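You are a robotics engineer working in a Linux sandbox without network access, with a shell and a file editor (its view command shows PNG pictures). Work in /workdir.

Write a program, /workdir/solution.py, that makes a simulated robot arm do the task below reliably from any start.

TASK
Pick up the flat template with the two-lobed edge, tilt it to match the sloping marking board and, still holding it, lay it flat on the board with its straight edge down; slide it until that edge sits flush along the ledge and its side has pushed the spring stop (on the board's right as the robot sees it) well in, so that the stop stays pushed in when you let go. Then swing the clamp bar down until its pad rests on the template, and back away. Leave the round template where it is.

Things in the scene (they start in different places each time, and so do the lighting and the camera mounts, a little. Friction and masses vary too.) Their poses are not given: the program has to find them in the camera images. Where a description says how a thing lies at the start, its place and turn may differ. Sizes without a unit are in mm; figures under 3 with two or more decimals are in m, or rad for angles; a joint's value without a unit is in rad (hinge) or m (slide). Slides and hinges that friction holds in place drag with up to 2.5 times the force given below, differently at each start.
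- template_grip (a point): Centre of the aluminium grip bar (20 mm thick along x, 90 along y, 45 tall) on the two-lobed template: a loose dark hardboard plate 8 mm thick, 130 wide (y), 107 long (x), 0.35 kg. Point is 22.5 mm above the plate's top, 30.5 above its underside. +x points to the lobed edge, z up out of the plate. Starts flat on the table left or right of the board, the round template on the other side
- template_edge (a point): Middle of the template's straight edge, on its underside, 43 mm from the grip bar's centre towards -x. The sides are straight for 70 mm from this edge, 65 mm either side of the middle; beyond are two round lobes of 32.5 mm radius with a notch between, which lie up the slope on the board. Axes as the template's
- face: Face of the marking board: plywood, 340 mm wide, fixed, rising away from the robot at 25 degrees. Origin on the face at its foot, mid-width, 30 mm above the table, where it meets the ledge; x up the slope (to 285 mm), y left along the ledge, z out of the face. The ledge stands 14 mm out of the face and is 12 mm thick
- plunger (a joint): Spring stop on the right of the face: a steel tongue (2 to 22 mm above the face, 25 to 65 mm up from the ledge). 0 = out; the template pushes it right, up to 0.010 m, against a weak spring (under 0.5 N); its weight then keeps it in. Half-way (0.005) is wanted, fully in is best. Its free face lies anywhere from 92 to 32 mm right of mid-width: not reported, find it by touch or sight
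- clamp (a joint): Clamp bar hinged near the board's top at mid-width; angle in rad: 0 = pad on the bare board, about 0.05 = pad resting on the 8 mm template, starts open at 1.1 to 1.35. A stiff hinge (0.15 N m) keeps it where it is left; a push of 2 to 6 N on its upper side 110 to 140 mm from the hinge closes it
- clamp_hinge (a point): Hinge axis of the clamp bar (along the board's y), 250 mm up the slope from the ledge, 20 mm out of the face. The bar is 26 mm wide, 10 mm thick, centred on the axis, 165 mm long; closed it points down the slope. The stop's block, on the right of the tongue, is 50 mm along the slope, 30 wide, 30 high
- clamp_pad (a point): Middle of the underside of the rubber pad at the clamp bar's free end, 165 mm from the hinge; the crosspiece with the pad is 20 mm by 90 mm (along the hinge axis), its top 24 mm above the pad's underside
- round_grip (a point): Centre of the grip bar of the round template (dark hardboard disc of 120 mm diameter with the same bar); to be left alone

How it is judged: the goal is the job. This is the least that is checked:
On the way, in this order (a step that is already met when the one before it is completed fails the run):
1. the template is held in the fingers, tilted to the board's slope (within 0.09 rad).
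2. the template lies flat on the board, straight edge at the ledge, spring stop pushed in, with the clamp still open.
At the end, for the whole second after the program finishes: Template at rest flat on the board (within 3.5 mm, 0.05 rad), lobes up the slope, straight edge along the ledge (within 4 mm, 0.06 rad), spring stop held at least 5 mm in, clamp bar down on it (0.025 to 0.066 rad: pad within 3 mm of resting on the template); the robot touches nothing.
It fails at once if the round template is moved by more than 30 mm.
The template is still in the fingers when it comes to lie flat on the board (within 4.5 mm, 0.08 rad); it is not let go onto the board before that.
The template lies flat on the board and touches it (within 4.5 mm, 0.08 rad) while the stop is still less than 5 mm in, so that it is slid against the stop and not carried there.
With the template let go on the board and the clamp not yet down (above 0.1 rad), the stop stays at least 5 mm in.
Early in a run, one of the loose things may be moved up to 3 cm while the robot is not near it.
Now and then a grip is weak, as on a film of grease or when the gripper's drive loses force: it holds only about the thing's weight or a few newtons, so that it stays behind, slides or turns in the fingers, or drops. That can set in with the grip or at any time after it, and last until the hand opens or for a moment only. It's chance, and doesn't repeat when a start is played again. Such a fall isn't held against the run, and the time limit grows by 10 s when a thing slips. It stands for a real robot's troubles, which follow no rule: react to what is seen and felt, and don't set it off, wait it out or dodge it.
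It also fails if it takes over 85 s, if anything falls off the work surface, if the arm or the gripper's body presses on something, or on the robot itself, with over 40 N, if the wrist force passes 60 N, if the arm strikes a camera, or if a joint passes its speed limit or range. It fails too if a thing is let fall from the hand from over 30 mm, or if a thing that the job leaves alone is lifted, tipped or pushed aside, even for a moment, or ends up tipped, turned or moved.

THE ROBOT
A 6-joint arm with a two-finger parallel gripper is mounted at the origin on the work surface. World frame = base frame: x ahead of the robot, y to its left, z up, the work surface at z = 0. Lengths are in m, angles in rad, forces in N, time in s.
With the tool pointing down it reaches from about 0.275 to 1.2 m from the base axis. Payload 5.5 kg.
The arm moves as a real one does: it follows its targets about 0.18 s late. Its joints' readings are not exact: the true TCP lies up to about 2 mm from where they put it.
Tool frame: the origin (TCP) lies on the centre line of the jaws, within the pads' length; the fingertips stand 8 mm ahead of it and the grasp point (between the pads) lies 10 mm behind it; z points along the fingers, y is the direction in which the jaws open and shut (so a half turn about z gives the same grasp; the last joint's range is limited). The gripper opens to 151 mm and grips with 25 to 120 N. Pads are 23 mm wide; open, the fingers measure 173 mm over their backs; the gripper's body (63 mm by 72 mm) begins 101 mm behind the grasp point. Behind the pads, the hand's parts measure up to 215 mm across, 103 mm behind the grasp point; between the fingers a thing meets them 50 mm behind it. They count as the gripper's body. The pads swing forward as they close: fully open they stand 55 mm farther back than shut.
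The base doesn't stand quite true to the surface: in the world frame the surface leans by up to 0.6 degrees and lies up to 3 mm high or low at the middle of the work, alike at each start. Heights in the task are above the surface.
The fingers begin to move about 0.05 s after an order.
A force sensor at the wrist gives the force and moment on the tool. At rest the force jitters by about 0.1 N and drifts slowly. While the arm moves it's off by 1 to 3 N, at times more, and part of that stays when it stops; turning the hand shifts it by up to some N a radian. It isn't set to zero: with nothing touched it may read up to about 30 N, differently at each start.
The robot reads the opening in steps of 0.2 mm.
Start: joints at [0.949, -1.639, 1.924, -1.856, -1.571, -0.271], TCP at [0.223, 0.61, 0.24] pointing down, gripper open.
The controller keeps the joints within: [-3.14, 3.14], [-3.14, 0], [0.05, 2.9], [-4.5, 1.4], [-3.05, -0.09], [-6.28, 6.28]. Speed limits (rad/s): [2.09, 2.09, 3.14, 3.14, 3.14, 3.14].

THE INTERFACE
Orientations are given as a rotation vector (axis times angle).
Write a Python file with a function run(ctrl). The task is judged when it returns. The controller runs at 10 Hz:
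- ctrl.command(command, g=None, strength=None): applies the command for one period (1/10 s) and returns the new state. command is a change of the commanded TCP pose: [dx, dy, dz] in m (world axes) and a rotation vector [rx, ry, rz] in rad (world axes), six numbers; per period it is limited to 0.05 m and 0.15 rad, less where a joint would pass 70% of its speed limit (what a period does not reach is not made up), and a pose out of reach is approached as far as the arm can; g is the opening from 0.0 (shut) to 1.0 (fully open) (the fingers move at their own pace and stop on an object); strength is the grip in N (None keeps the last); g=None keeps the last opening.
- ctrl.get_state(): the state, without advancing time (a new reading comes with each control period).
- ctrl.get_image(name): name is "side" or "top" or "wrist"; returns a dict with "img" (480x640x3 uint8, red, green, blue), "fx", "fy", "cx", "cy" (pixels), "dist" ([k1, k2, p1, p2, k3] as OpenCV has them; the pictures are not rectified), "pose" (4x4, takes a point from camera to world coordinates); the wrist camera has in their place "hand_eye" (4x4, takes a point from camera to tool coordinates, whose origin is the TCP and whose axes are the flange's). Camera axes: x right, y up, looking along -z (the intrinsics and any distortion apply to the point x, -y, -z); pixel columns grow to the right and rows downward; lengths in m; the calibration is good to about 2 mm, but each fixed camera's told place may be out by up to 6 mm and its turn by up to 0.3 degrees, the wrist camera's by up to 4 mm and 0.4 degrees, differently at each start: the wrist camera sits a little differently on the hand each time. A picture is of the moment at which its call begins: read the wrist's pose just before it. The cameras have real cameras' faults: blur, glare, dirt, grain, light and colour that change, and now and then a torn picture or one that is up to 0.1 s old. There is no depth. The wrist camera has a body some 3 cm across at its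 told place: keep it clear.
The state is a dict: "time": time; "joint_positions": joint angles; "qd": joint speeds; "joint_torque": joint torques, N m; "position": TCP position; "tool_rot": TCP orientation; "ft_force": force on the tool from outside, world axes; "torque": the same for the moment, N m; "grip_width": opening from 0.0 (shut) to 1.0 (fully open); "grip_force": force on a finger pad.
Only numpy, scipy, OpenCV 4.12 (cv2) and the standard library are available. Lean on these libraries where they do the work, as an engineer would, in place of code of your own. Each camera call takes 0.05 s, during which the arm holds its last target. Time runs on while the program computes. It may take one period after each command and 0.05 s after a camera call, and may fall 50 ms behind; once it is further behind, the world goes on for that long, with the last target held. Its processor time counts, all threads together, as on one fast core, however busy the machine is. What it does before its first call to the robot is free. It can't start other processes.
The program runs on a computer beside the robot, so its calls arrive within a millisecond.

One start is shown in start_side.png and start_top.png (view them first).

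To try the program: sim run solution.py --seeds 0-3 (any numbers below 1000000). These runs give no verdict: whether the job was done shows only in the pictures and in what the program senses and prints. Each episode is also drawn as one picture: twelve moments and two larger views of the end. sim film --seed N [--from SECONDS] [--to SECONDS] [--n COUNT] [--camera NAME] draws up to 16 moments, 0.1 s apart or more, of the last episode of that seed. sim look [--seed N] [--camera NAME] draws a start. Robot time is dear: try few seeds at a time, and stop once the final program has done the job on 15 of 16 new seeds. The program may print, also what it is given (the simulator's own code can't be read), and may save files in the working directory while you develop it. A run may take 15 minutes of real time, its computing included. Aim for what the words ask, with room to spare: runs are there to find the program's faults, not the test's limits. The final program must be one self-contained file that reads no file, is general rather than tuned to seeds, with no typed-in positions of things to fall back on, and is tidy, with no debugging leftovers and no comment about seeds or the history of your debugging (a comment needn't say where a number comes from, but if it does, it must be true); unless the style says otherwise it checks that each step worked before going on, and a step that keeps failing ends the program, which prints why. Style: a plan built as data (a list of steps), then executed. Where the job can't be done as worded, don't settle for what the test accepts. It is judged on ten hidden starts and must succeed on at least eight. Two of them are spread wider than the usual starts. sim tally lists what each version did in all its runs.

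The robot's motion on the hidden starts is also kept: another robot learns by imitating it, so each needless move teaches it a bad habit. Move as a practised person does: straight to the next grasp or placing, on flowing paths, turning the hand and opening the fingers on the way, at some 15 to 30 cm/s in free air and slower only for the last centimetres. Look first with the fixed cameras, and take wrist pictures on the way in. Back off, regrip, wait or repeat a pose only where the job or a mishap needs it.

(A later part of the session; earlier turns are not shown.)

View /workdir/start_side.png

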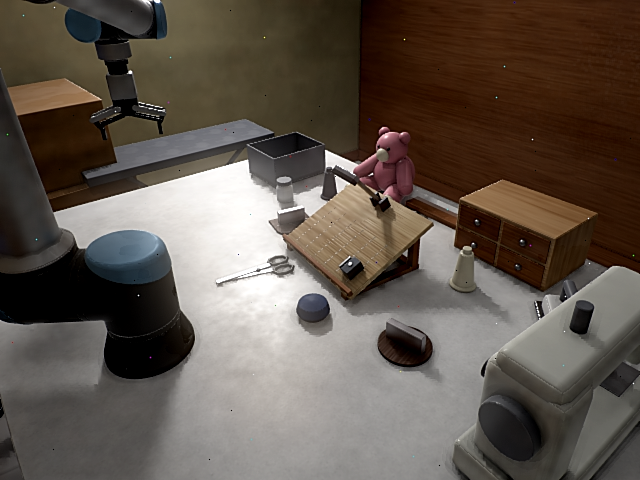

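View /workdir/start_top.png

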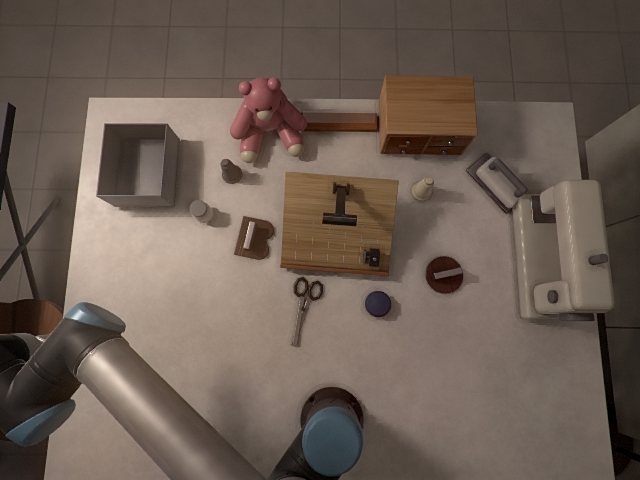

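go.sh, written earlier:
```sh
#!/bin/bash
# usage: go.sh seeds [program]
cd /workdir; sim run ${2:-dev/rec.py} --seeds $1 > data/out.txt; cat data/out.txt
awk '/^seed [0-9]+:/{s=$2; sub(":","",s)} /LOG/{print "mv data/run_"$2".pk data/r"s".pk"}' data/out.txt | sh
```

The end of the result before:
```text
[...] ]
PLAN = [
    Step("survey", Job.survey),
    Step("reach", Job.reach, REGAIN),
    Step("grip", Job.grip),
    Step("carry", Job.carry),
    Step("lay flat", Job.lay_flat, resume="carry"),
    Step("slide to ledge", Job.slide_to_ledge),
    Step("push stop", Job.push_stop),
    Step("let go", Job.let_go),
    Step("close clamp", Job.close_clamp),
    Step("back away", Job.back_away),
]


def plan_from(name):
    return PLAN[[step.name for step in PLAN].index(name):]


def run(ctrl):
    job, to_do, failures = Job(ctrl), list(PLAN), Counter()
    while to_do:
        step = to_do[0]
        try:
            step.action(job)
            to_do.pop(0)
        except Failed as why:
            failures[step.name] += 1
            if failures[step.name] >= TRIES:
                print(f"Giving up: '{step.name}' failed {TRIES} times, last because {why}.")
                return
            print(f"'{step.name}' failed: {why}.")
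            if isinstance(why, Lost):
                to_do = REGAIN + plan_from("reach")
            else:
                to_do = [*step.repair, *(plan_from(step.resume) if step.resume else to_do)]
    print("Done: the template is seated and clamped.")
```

```bash
cd /workdir; PYTHONPATH=dev python3 - <<'E'
from ed import *
rep("SEATED_GAP = 8.5 * MM            #","SEATED_GAP = 8.5 * MM           #")
rep("(-0.13, 0.13, -0.13, 0.13)","(-0.145, 0.145, -0.145, 0.145)")
rep("TOUCH_PAD = Touch(2, 0.005, 6)","TOUCH_PAD = Touch(2, 0.005, 8)")
rep("""        above = self.template @ pose((0.07 if near else 0.15 * self.template[2, 2] ** 4) * Z) @ GRASP
""","""        sloping = self.template[2, 2] < np.cos(SLOPE / 2)       # then a long way in leads too near the base
        above = self.template @ pose((0.07 if near or sloping else 0.15) * Z) @ GRASP
""")
rep("0.02 if near else 0.08","0.02 if near or sloping else 0.08")
between("    planes = {","        T = inv(plane) @ match.pose",'''    matches = find_template(view, TABLE, extent), find_template(view, board, (-0.12, 0.3, -0.28, 0.28))
    if view.tool is None:
        return best_of(matches)
    match = best_of(view.fit(PLATE, colour, lambda *p: m.pose @ pose(p[:3], p[3:]), np.zeros(6), (14, 9, 5, 3))
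                    for m in matches for colour in (HARDBOARD, HARDBOARD_NEAR))
    for plane in (TABLE, board):
''')
rep("WORKSPACE = (0.1,","TABLE = np.eye(4)\nWORKSPACE = (0.1,")
import ed; ed.s=ed.s.replace("np.eye(4), WORKSPACE","TABLE, WORKSPACE")
rep('''def find_template_gripped(view):
    """The template in the fingers that have just closed on it."""''','''def find_template_gripped(view):
    """The template in the fingers that have just closed on it; as the grasp was aimed, if the picture is poor."""''')
rep('''def level(x, y, yaw, z=0):
''','''def level(x, y, yaw, z=0):
    """A pose that is turned about z only."""
''')
rep('''def flattened(T):
''','''def flattened(T):
    """T laid flat on the xy plane."""
''')
rep("# Motion\n","# Motion, in m, rad, N and s\n")
save()
E
sim run dev/cap.py --seeds 100-123 > /dev/null; cat > dev/t11.py <<'E'
import sys,glob; sys.path.insert(0,'dev')
from show import *
np.set_printoptions(precision=2,suppress=True,linewidth=220)
ims=[]
for f in sorted(glob.glob('data/cap_*.pk')):
    d=pickle.load(open(f,'rb')); out=''
    for n in('top','top2'):
        v=View(d[n]); b=find_board(v); k=find_block(v,b.pose,np.arange(-120,-36,2)*MM); c=find_clamp(v,b.pose,np.arange(1,1.46,.01)); t=find_template(v,TABLE,WORKSPACE)
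        out+=' | %.2f %.2f %.2f %.2f'%(b.score,k.score,c[0],t.score)+' b %s %.2f blk %.0f cl %.2f t %s %.2f'%(b.pose[:2,3],yaw_of(b.pose),(inv(b.pose)@k.pose)[1,3]*1e3,c[1],(inv(flattened(b.pose))@t.pose)[:2,3],yaw_of(t.pose))
    print(out)
    v.im=np.clip(np.exp(v.log)-12,0,255).astype(np.uint8)[...,::-1].copy()
    for s,T in((FACE,b.pose),(BLOCK,k.pose),(CROSSPIECE,clamp_at(b.pose,c[1])),(PLATE,t.pose)):
        for p in v.outline(s,T)[1][::2]: v.im[int(round(p[1])),int(round(p[0]))]=(0,255,0)
    ims.append(cv2.resize(v.im[140:330,160:500],None,fx=1.4,fy=1.4))
cv2.imwrite('pics/m0.png',np.vstack([np.hstack(ims[r:r+4]) for r in range(0,24,4)]))
E
python3 dev/t11.py
cat > dev/f_blind.py <<'E'
import sys; sys.path.insert(0,'/workdir/dev')
import fault, rec
S=rec.S; n=[0]; step=S.REGAIN[1]
def act(job):
    n[0]+=1
    if n[0]==1: raise S.Failed('(dev) pretending not to see it')
    step.action(job)
S.REGAIN[1]=step._replace(action=act)
run=fault.make('board')
E
dev/go.sh 15 dev/f_blind.py; python3 dev/an.py 15 | grep -vE "refine|find_block|survey  "
```

View /workdir/pics/m0.png

```text
 | 0.86 0.83 0.83 0.95 b [0.42 0.11] 0.07 blk -102 cl 1.27 t [0.01 0.34] 1.61 | 0.86 0.84 0.84 0.95 b [0.42 0.11] 0.07 blk -102 cl 1.27 t [0.01 0.34] 1.61
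 | 0.91 0.76 0.86 0.94 b [0.43 0.05] -0.09 blk -73 cl 1.22 t [ 0.13 -0.41] -2.76 | 0.90 0.84 0.84 0.94 b [0.43 0.05] -0.09 blk -73 cl 1.22 t [ 0.13 -0.41] -2.76
 | 0.97 0.74 0.93 0.97 b [ 0.43 -0.04] -0.04 blk -82 cl 1.16 t [-0.01  0.32] -1.05 | 0.97 0.73 0.93 0.97 b [ 0.43 -0.04] -0.04 blk -82 cl 1.16 t [-0.01  0.32] -1.05
 | 0.95 0.82 0.90 0.96 b [0.45 0.03] 0.02 blk -54 cl 1.31 t [-0.08 -0.48] -1.84 | 0.95 0.82 0.90 0.96 b [0.45 0.03] 0.02 blk -54 cl 1.31 t [-0.08 -0.48] -1.84
 | 0.95 0.78 0.91 0.96 b [0.52 0.02] -0.01 blk -97 cl 1.25 t [-0.08  0.25] -1.31 | 0.96 0.77 0.90 0.96 b [0.52 0.02] -0.01 blk -97 cl 1.25 t [-0.08  0.25] -1.31
 | 0.92 0.75 0.82 0.94 b [0.47 0.07] -0.07 blk -63 cl 1.31 t [ 0.03 -0.41] -0.80 | 0.92 0.75 0.83 0.94 b [0.47 0.07] -0.07 blk -62 cl 1.31 t [ 0.03 -0.41] -0.80
 | 0.94 0.48 0.95 0.95 b [ 0.43 -0.04] -0.07 blk -102 cl 1.22 t [ 0.05 -0.34] -0.50 | 0.93 0.50 0.92 0.95 b [ 0.43 -0.04] -0.07 blk -102 cl 1.22 t [ 0.05 -0.34] -0.50
 | 0.89 0.51 0.87 0.91 b [0.46 0.03] 0.05 blk -103 cl 1.20 t [-0.05 -0.4 ] -1.26 | 0.90 0.52 0.88 0.90 b [0.46 0.03] 0.05 blk -103 cl 1.20 t [-0.05 -0.4 ] -1.26
 | 0.96 0.61 0.88 0.97 b [ 0.51 -0.09] -0.03 blk -104 cl 1.34 t [-0.02  0.34] 2.65 | 0.95 0.61 0.88 0.97 b [ 0.51 -0.09] -0.03 blk -104 cl 1.34 t [-0.02  0.34] 2.65
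 | 0.98 0.78 0.90 0.96 b [0.42 0.06] -0.03 blk -97 cl 1.35 t [ 0.05 -0.33] -0.98 | 0.97 0.78 0.90 0.95 b [0.42 0.06] -0.03 blk -97 cl 1.35 t [ 0.05 -0.33] -0.98
 | 0.91 0.85 0.75 0.95 b [0.46 0.04] -0.00 blk -56 cl 1.24 t [-0.1  -0.43] 2.16 | 0.91 0.85 0.75 0.95 b [0.46 0.04] 0.00 blk -56 cl 1.24 t [-0.1  -0.43] 2.16
 | 0.95 0.48 0.87 0.95 b [0.42 0.03] 0.03 blk -100 cl 1.18 t [ 0.02 -0.36] -1.45 | 0.95 0.48 0.87 0.95 b [0.42 0.03] 0.03 blk -100 cl 1.18 t [ 0.02 -0.36] -1.45
 | 0.90 0.70 0.90 0.96 b [0.49 0.03] -0.09 blk -78 cl 1.28 t [0.02 0.27] 1.53 | 0.91 0.62 0.89 0.96 b [0.49 0.03] -0.09 blk -78 cl 1.28 t [0.02 0.27] 1.53
 | 0.97 0.68 0.91 0.94 b [0.47 0.  ] 0.02 blk -48 cl 1.34 t [0.05 0.36] 0.60 | 0.97 0.67 0.91 0.95 b [0.47 0.  ] 0.02 blk -48 cl 1.34 t [0.05 0.36] 0.61
 | 0.93 0.73 0.89 0.97 b [ 0.5  -0.06] 0.04 blk -70 cl 1.30 t [-0.02  0.28] -0.57 | 0.94 0.71 0.89 0.97 b [ 0.5  -0.06] 0.04 blk -69 cl 1.30 t [-0.02  0.28] -0.57
 | 0.97 0.64 0.89 0.97 b [ 0.42 -0.09] 0.06 blk -102 cl 1.19 t [ 0.   -0.33] 0.46 | 0.96 0.68 0.89 0.96 b [ 0.42 -0.09] 0.07 blk -102 cl 1.18 t [ 0.   -0.33] 0.47
 | 0.95 0.78 0.87 0.92 b [0.49 0.12] -0.02 blk -53 cl 1.34 t [ 0.04 -0.42] 3.09 | 0.94 0.74 0.87 0.92 b [0.49 0.12] -0.02 blk -53 cl 1.34 t [ 0.04 -0.42] 3.08
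 | 0.91 0.62 0.93 0.95 b [0.45 0.04] -0.03 blk -91 cl 1.34 t [ 0.07 -0.28] 1.15 | 0.90 0.63 0.94 0.95 b [0.45 0.04] -0.03 blk -91 cl 1.34 t [ 0.07 -0.28] 1.16
 | 0.92 0.70 0.84 0.92 b [0.47 0.05] -0.06 blk -107 cl 1.15 t [0.   0.28] -2.83 | 0.92 0.69 0.84 0.92 b [0.47 0.05] -0.06 blk -107 cl 1.15 t [0.   0.28] -2.83
 | 0.93 0.79 0.90 0.97 b [0.45 0.11] -0.07 blk -108 cl 1.22 t [-0.05 -0.37] -2.26 | 0.93 0.79 0.89 0.97 b [0.45 0.11] -0.07 blk -108 cl 1.22 t [-0.05 -0.37] -2.26
 | 0.94 0.88 0.85 0.96 b [0.43 0.06] 0.03 blk -76 cl 1.15 t [ 0.11 -0.34] 2.40 | 0.94 0.79 0.84 0.95 b [0.43 0.06] 0.03 blk -76 cl 1.15 t [ 0.11 -0.34] 2.40
 | 0.93 0.66 0.79 0.96 b [0.47 0.04] 0.02 blk -60 cl 1.16 t [ 0.15 -0.33] -1.92 | 0.93 0.67 0.81 0.96 b [0.47 0.04] 0.02 blk -60 cl 1.17 t [ 0.15 -0.33] -1.91
 | 0.97 0.66 0.94 0.96 b [ 0.44 -0.  ] -0.06 blk -78 cl 1.26 t [0.03 0.27] 2.00 | 0.97 0.65 0.94 0.96 b [ 0.44 -0.  ] -0.06 blk -78 cl 1.26 t [0.03 0.27] 2.00
 | 0.93 0.81 0.91 0.95 b [ 0.43 -0.08] -0.06 blk -61 cl 1.32 t [-0.02  0.4 ] 3.01 | 0.95 0.80 0.92 0.94 b [ 0.43 -0.08] -0.06 blk -61 cl 1.32 t [-0.02  0.4 ] 3.00
seed 15: ran (24.52 s, 0.88 s of it while the program computed)
  peaks (forces smoothed over 0.04 s; joint_speed as a share of its limit): {'wrist_N': 23.12, 'joint_speed': 0.4}
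  printed:
    FAULT board 6.225
    'carry' failed: the template is not in the fingers.
    'find the template again' failed: (dev) pretending not to see it.
    Done: the template is seated and clamped.
    LOG 227386_5447
seed 15 drawn, picture: /workdir/pics/film_56_15.png
1 run
== seed 15 survey 0.0, reach 3.3, grip 3.6, carry 6.5, put down 7.0, find the template again 9.1, reach 11.9, grip 12.2, carry 12.7, lay flat 14.8, slide to ledge 15.7, push stop 17.3, let go 17.5, close clamp 22.1, back away 23.2,
board [451.6 -36.5  30. ] yaw -0.084 block -106.2 clamp 1.16
    2.1 reach       wrist find_template          0.92 [437.5 243.    1.3] [   0.     0.  1934.4] (19 ms)
    2.5 reach       wrist find_template          0.97 [437.4 242.9   2.2] [   0.     0.  1931.3] (15 ms)
    2.6 reach       wrist find_template          0.96 [437.8 242.9   2.6] [   0.     0.  1930.8] (19 ms)
    3.6 grip        wrist find_template_gripped  0.95 [-46.1 280.8  -8.7] [ 437.6  277.7 1973.9] (19 ms)
    4.0 carry       wrist find_template_in_hand  0.94 [ 3.7 -0.6  1.5] [ 0.  -0.  -3.4] (3 ms)
    6.0 carry       wrist find_template_in_hand  0.91 [ 3.7 -0.6  1.5] [-0.  -0.  -3.4] (0 ms)
    6.2 carry       wrist find_template_in_hand  0.88 [ 3.7 -0.6  1.5] [ 0.  -0.  -3.4] (0 ms)
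    9.1 find the template again wrist find_template          0.00 [521.5 205.    0. ] [   0.     0.  1570.8] (8 ms)
    9.1 find the template again wrist find_template          0.43 [ 454.5 -316.6  -49.9] [   0.     0.  -710.6] (153 ms)
    9.1 find the template again wrist find_template          0.38 [ 148.3 -133.8  -21.5] [  -0.2   -0.  -100.8] (90 ms)
    9.1 find the template again wrist find_fallen_template   0.41 [ 148.  -155.4   31.2] [-329.4  234.7    4.2] (260 ms)
    9.1 find the template again top   find_template          0.87 [489.1 -47.7   0. ] [   0.     0.  -103.9] (269 ms)
    9.1 find the template again top   find_template          0.98 [36.  -6.6 -0.2] [ -0.2  -0.  -16.5] (82 ms)
    9.1 find the template again top   find_fallen_template   0.98 [36.  -6.6 -0.2] [ -0.2  -0.  -16.5] (352 ms)
   10.8 reach       wrist find_template          0.45 [ 36.8 -14.4   7.3] [  -0.2   -0.  -132. ] (15 ms)
   11.0 reach       wrist find_template          0.91 [ 42.4 -10.6   5.5] [-0.2 -0.  -7.5] (16 ms)
   11.3 reach       wrist find_template          0.90 [ 42.9 -10.1   4.9] [-0.2 -0.  -2.3] (15 ms)
   12.2 grip        wrist find_template_gripped  0.92 [ 45.6 -10.6   4.8] [-0.1  0.4 -5.5] (19 ms)
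   12.4 carry       wrist find_template_in_hand  0.92 [ 2.9 -0.5  3.9] [-0.   0.  -3.1] (0 ms)
   12.5 carry       wrist find_template_in_hand  0.91 [ 2.9 -0.5  3.9] [-0.   0.  -3.1] (0 ms)
   14.8 lay flat    wrist find_template_in_hand  0.92 [ 2.9 -0.5  3.9] [-0.   0.  -3.1] (0 ms)
   17.5 let go      wrist find_template_on_board 0.81 [ 42.7 -32.7   5.1] [ 0.  -0.   0.1] (15 ms)
  held [ 3.7 -0.6  1.5] [ 0.   0.  -3.4]
  held [ 2.9 -0.5  3.9] [-0.   0.  -3.1]
  @ lay flat [ 8.9 19.   1.2] Fmax [ 4.6  2.  15.8]
  @ slide to ledge [-0.6 18.9  1.8] Fmax [12.7  2.4  2.9]
  @ push stop [-0.4 -0.6  1.3] Fmax [3.3 3.1 2.4]
  @ close clamp [122.7  -0.   44.2] Fmax [ 1.8  2.  15. ]
```

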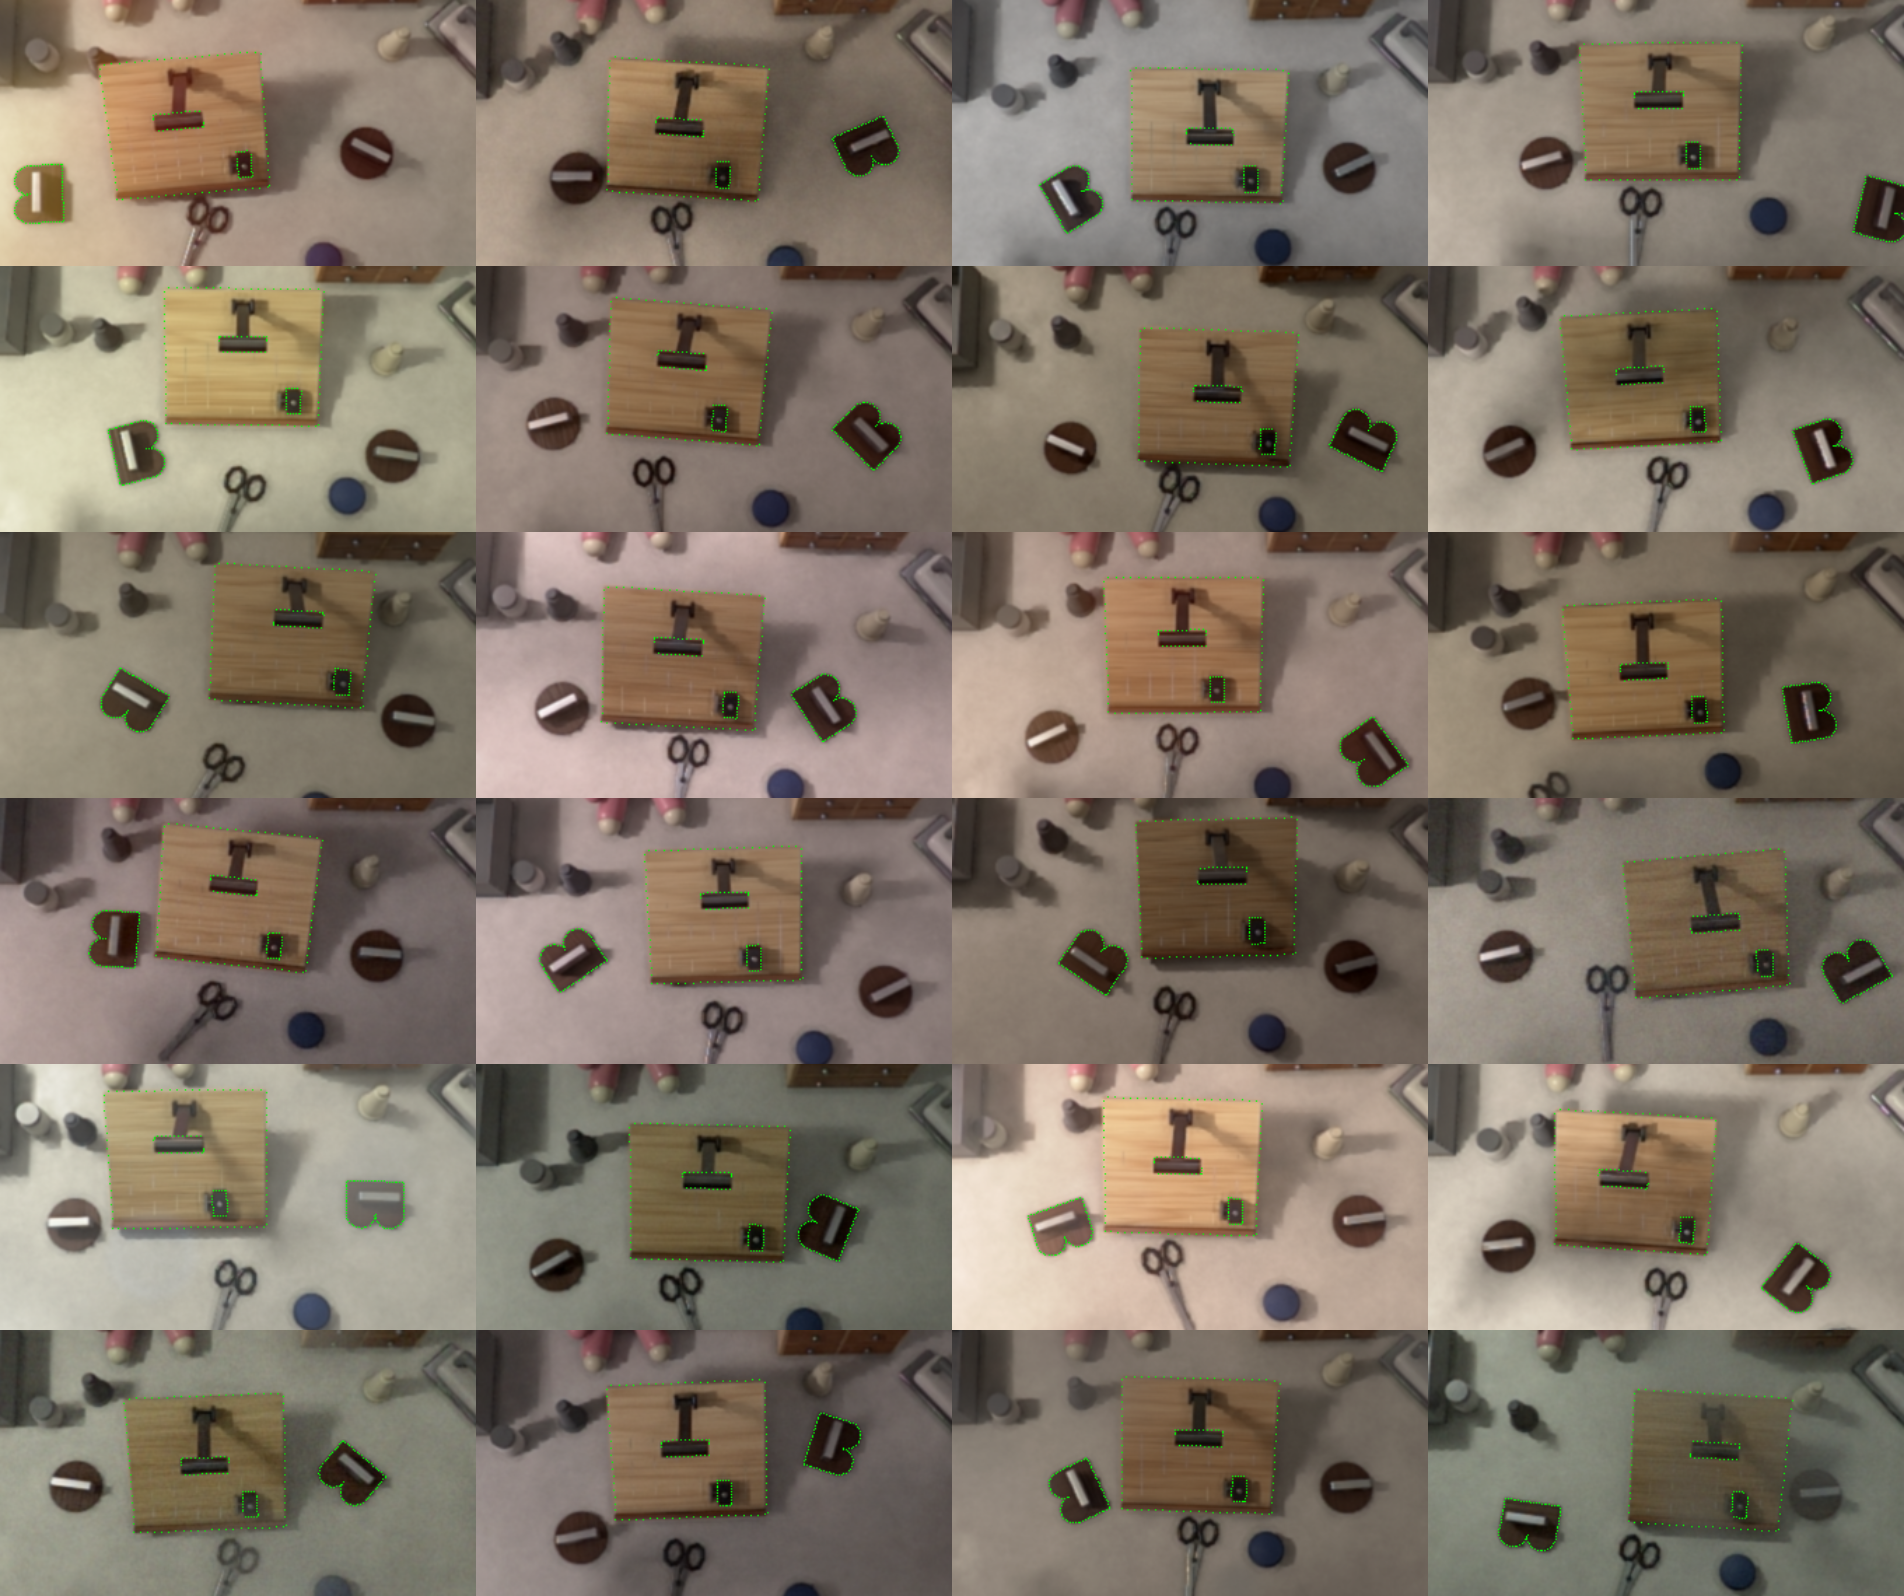

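```bash
cd /workdir; PYTHONPATH=dev python3 - <<'E'
from ed import *
rep("""    if view.tool is None:
        return best_of(matches)
""","""    x, y, _ = apply(inv(flattened(board)), matches[0].pose[:3, 3])
    if 0 < x < 0.26 and abs(y) < 0.17:      # the table there is under the board
        matches = matches[1:]
    if view.tool is None:
        return best_of(matches)
""")
rep("""                if match.score > CONVINCING:
                    self.template = self.template @ flattened(inv(self.template) @ match.pose)
""","""                moved = inv(self.template) @ match.pose
                if match.score > CONVINCING and abs(moved[2, 3]) < 25 * MM:
                    self.template = self.template @ flattened(moved)
""")
rep("view.score(BLOCK, found, STEEL, slack), found)","view.score(BLOCK, found, STEEL, slack=2), found)")
save()
E
sim run solution.py --seeds 200-207
cat > dev/ends.py <<'E'
import sys,glob,cv2,numpy as np,os
ims=[]
for sd in sys.argv[1:]:
    f=max(glob.glob(f'pics/film_*_{sd}.png'),key=os.path.getmtime); im=cv2.imread(f)
    w=cv2.resize(im[675+40:675+290,180:430],None,fx=1.9,fy=1.9,interpolation=cv2.INTER_CUBIC); t=cv2.resize(im[675+125:675+315,740:1080],(475,265))
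    o=np.vstack([w,t]); cv2.putText(o,sd,(5,25),0,.9,(0,0,255),2); ims.append(o)
cv2.imwrite('pics/m0.png',np.vstack([np.hstack(ims[r:r+4]) for r in range(0,len(ims),4)]))
E
python3 dev/ends.py $(seq 200 207)
```

View /workdir/pics/m0.png

```text
seed 200: ran (20.28 s, 0.43 s of it while the program computed)
  peaks (forces smoothed over 0.04 s; joint_speed as a share of its limit): {'wrist_N': 24.47, 'joint_speed': 0.54}
  printed:
    Done: the template is seated and clamped.
seed 201: ran (19.87 s, 0.42 s of it while the program computed)
  peaks (forces smoothed over 0.04 s; joint_speed as a share of its limit): {'wrist_N': 20.42, 'joint_speed': 0.54}
  printed:
    Done: the template is seated and clamped.
seed 202: ran (19.97 s, 0.42 s of it while the program computed)
  peaks (forces smoothed over 0.04 s; joint_speed as a share of its limit): {'wrist_N': 45.3, 'joint_speed': 0.53}
  printed:
    Done: the template is seated and clamped.
seed 203: ran (19.54 s, 0.39 s of it while the program computed)
  peaks (forces smoothed over 0.04 s; joint_speed as a share of its limit): {'wrist_N': 21.15, 'joint_speed': 0.34}
  printed:
    Done: the template is seated and clamped.
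seed 204: ran (19.24 s, 0.39 s of it while the program computed)
  peaks (forces smoothed over 0.04 s; joint_speed as a share of its limit): {'wrist_N': 23.33, 'joint_speed': 0.42}
  printed:
    Done: the template is seated and clamped.
seed 205: ran (18.66 s, 0.41 s of it while the program computed)
  peaks (forces smoothed over 0.04 s; joint_speed as a share of its limit): {'wrist_N': 17.34, 'joint_speed': 0.39}
  printed:
    Done: the template is seated and clamped.
seed 206: ran (19.32 s, 0.38 s of it while the program computed)
  peaks (forces smoothed over 0.04 s; joint_speed as a share of its limit): {'wrist_N': 18.45, 'joint_speed': 0.39}
  printed:
    Done: the template is seated and clamped.
seed 207: ran (19.13 s, 0.38 s of it while the program computed)
  peaks (forces smoothed over 0.04 s; joint_speed as a share of its limit): {'wrist_N': 17.84, 'joint_speed': 0.43}
  printed:
    Done: the template is seated and clamped.
seed 200 drawn, picture: /workdir/pics/film_64_200.png
seed 201 drawn, picture: /workdir/pics/film_64_201.png
seed 202 drawn, picture: /workdir/pics/film_64_202.png
seed 203 drawn, picture: /workdir/pics/film_64_203.png
seed 204 drawn, picture: /workdir/pics/film_64_204.png
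seed 205 drawn, picture: /workdir/pics/film_64_205.png
seed 206 drawn, picture: /workdir/pics/film_64_206.png
seed 207 drawn, picture: /workdir/pics/film_64_207.png
8 run
```

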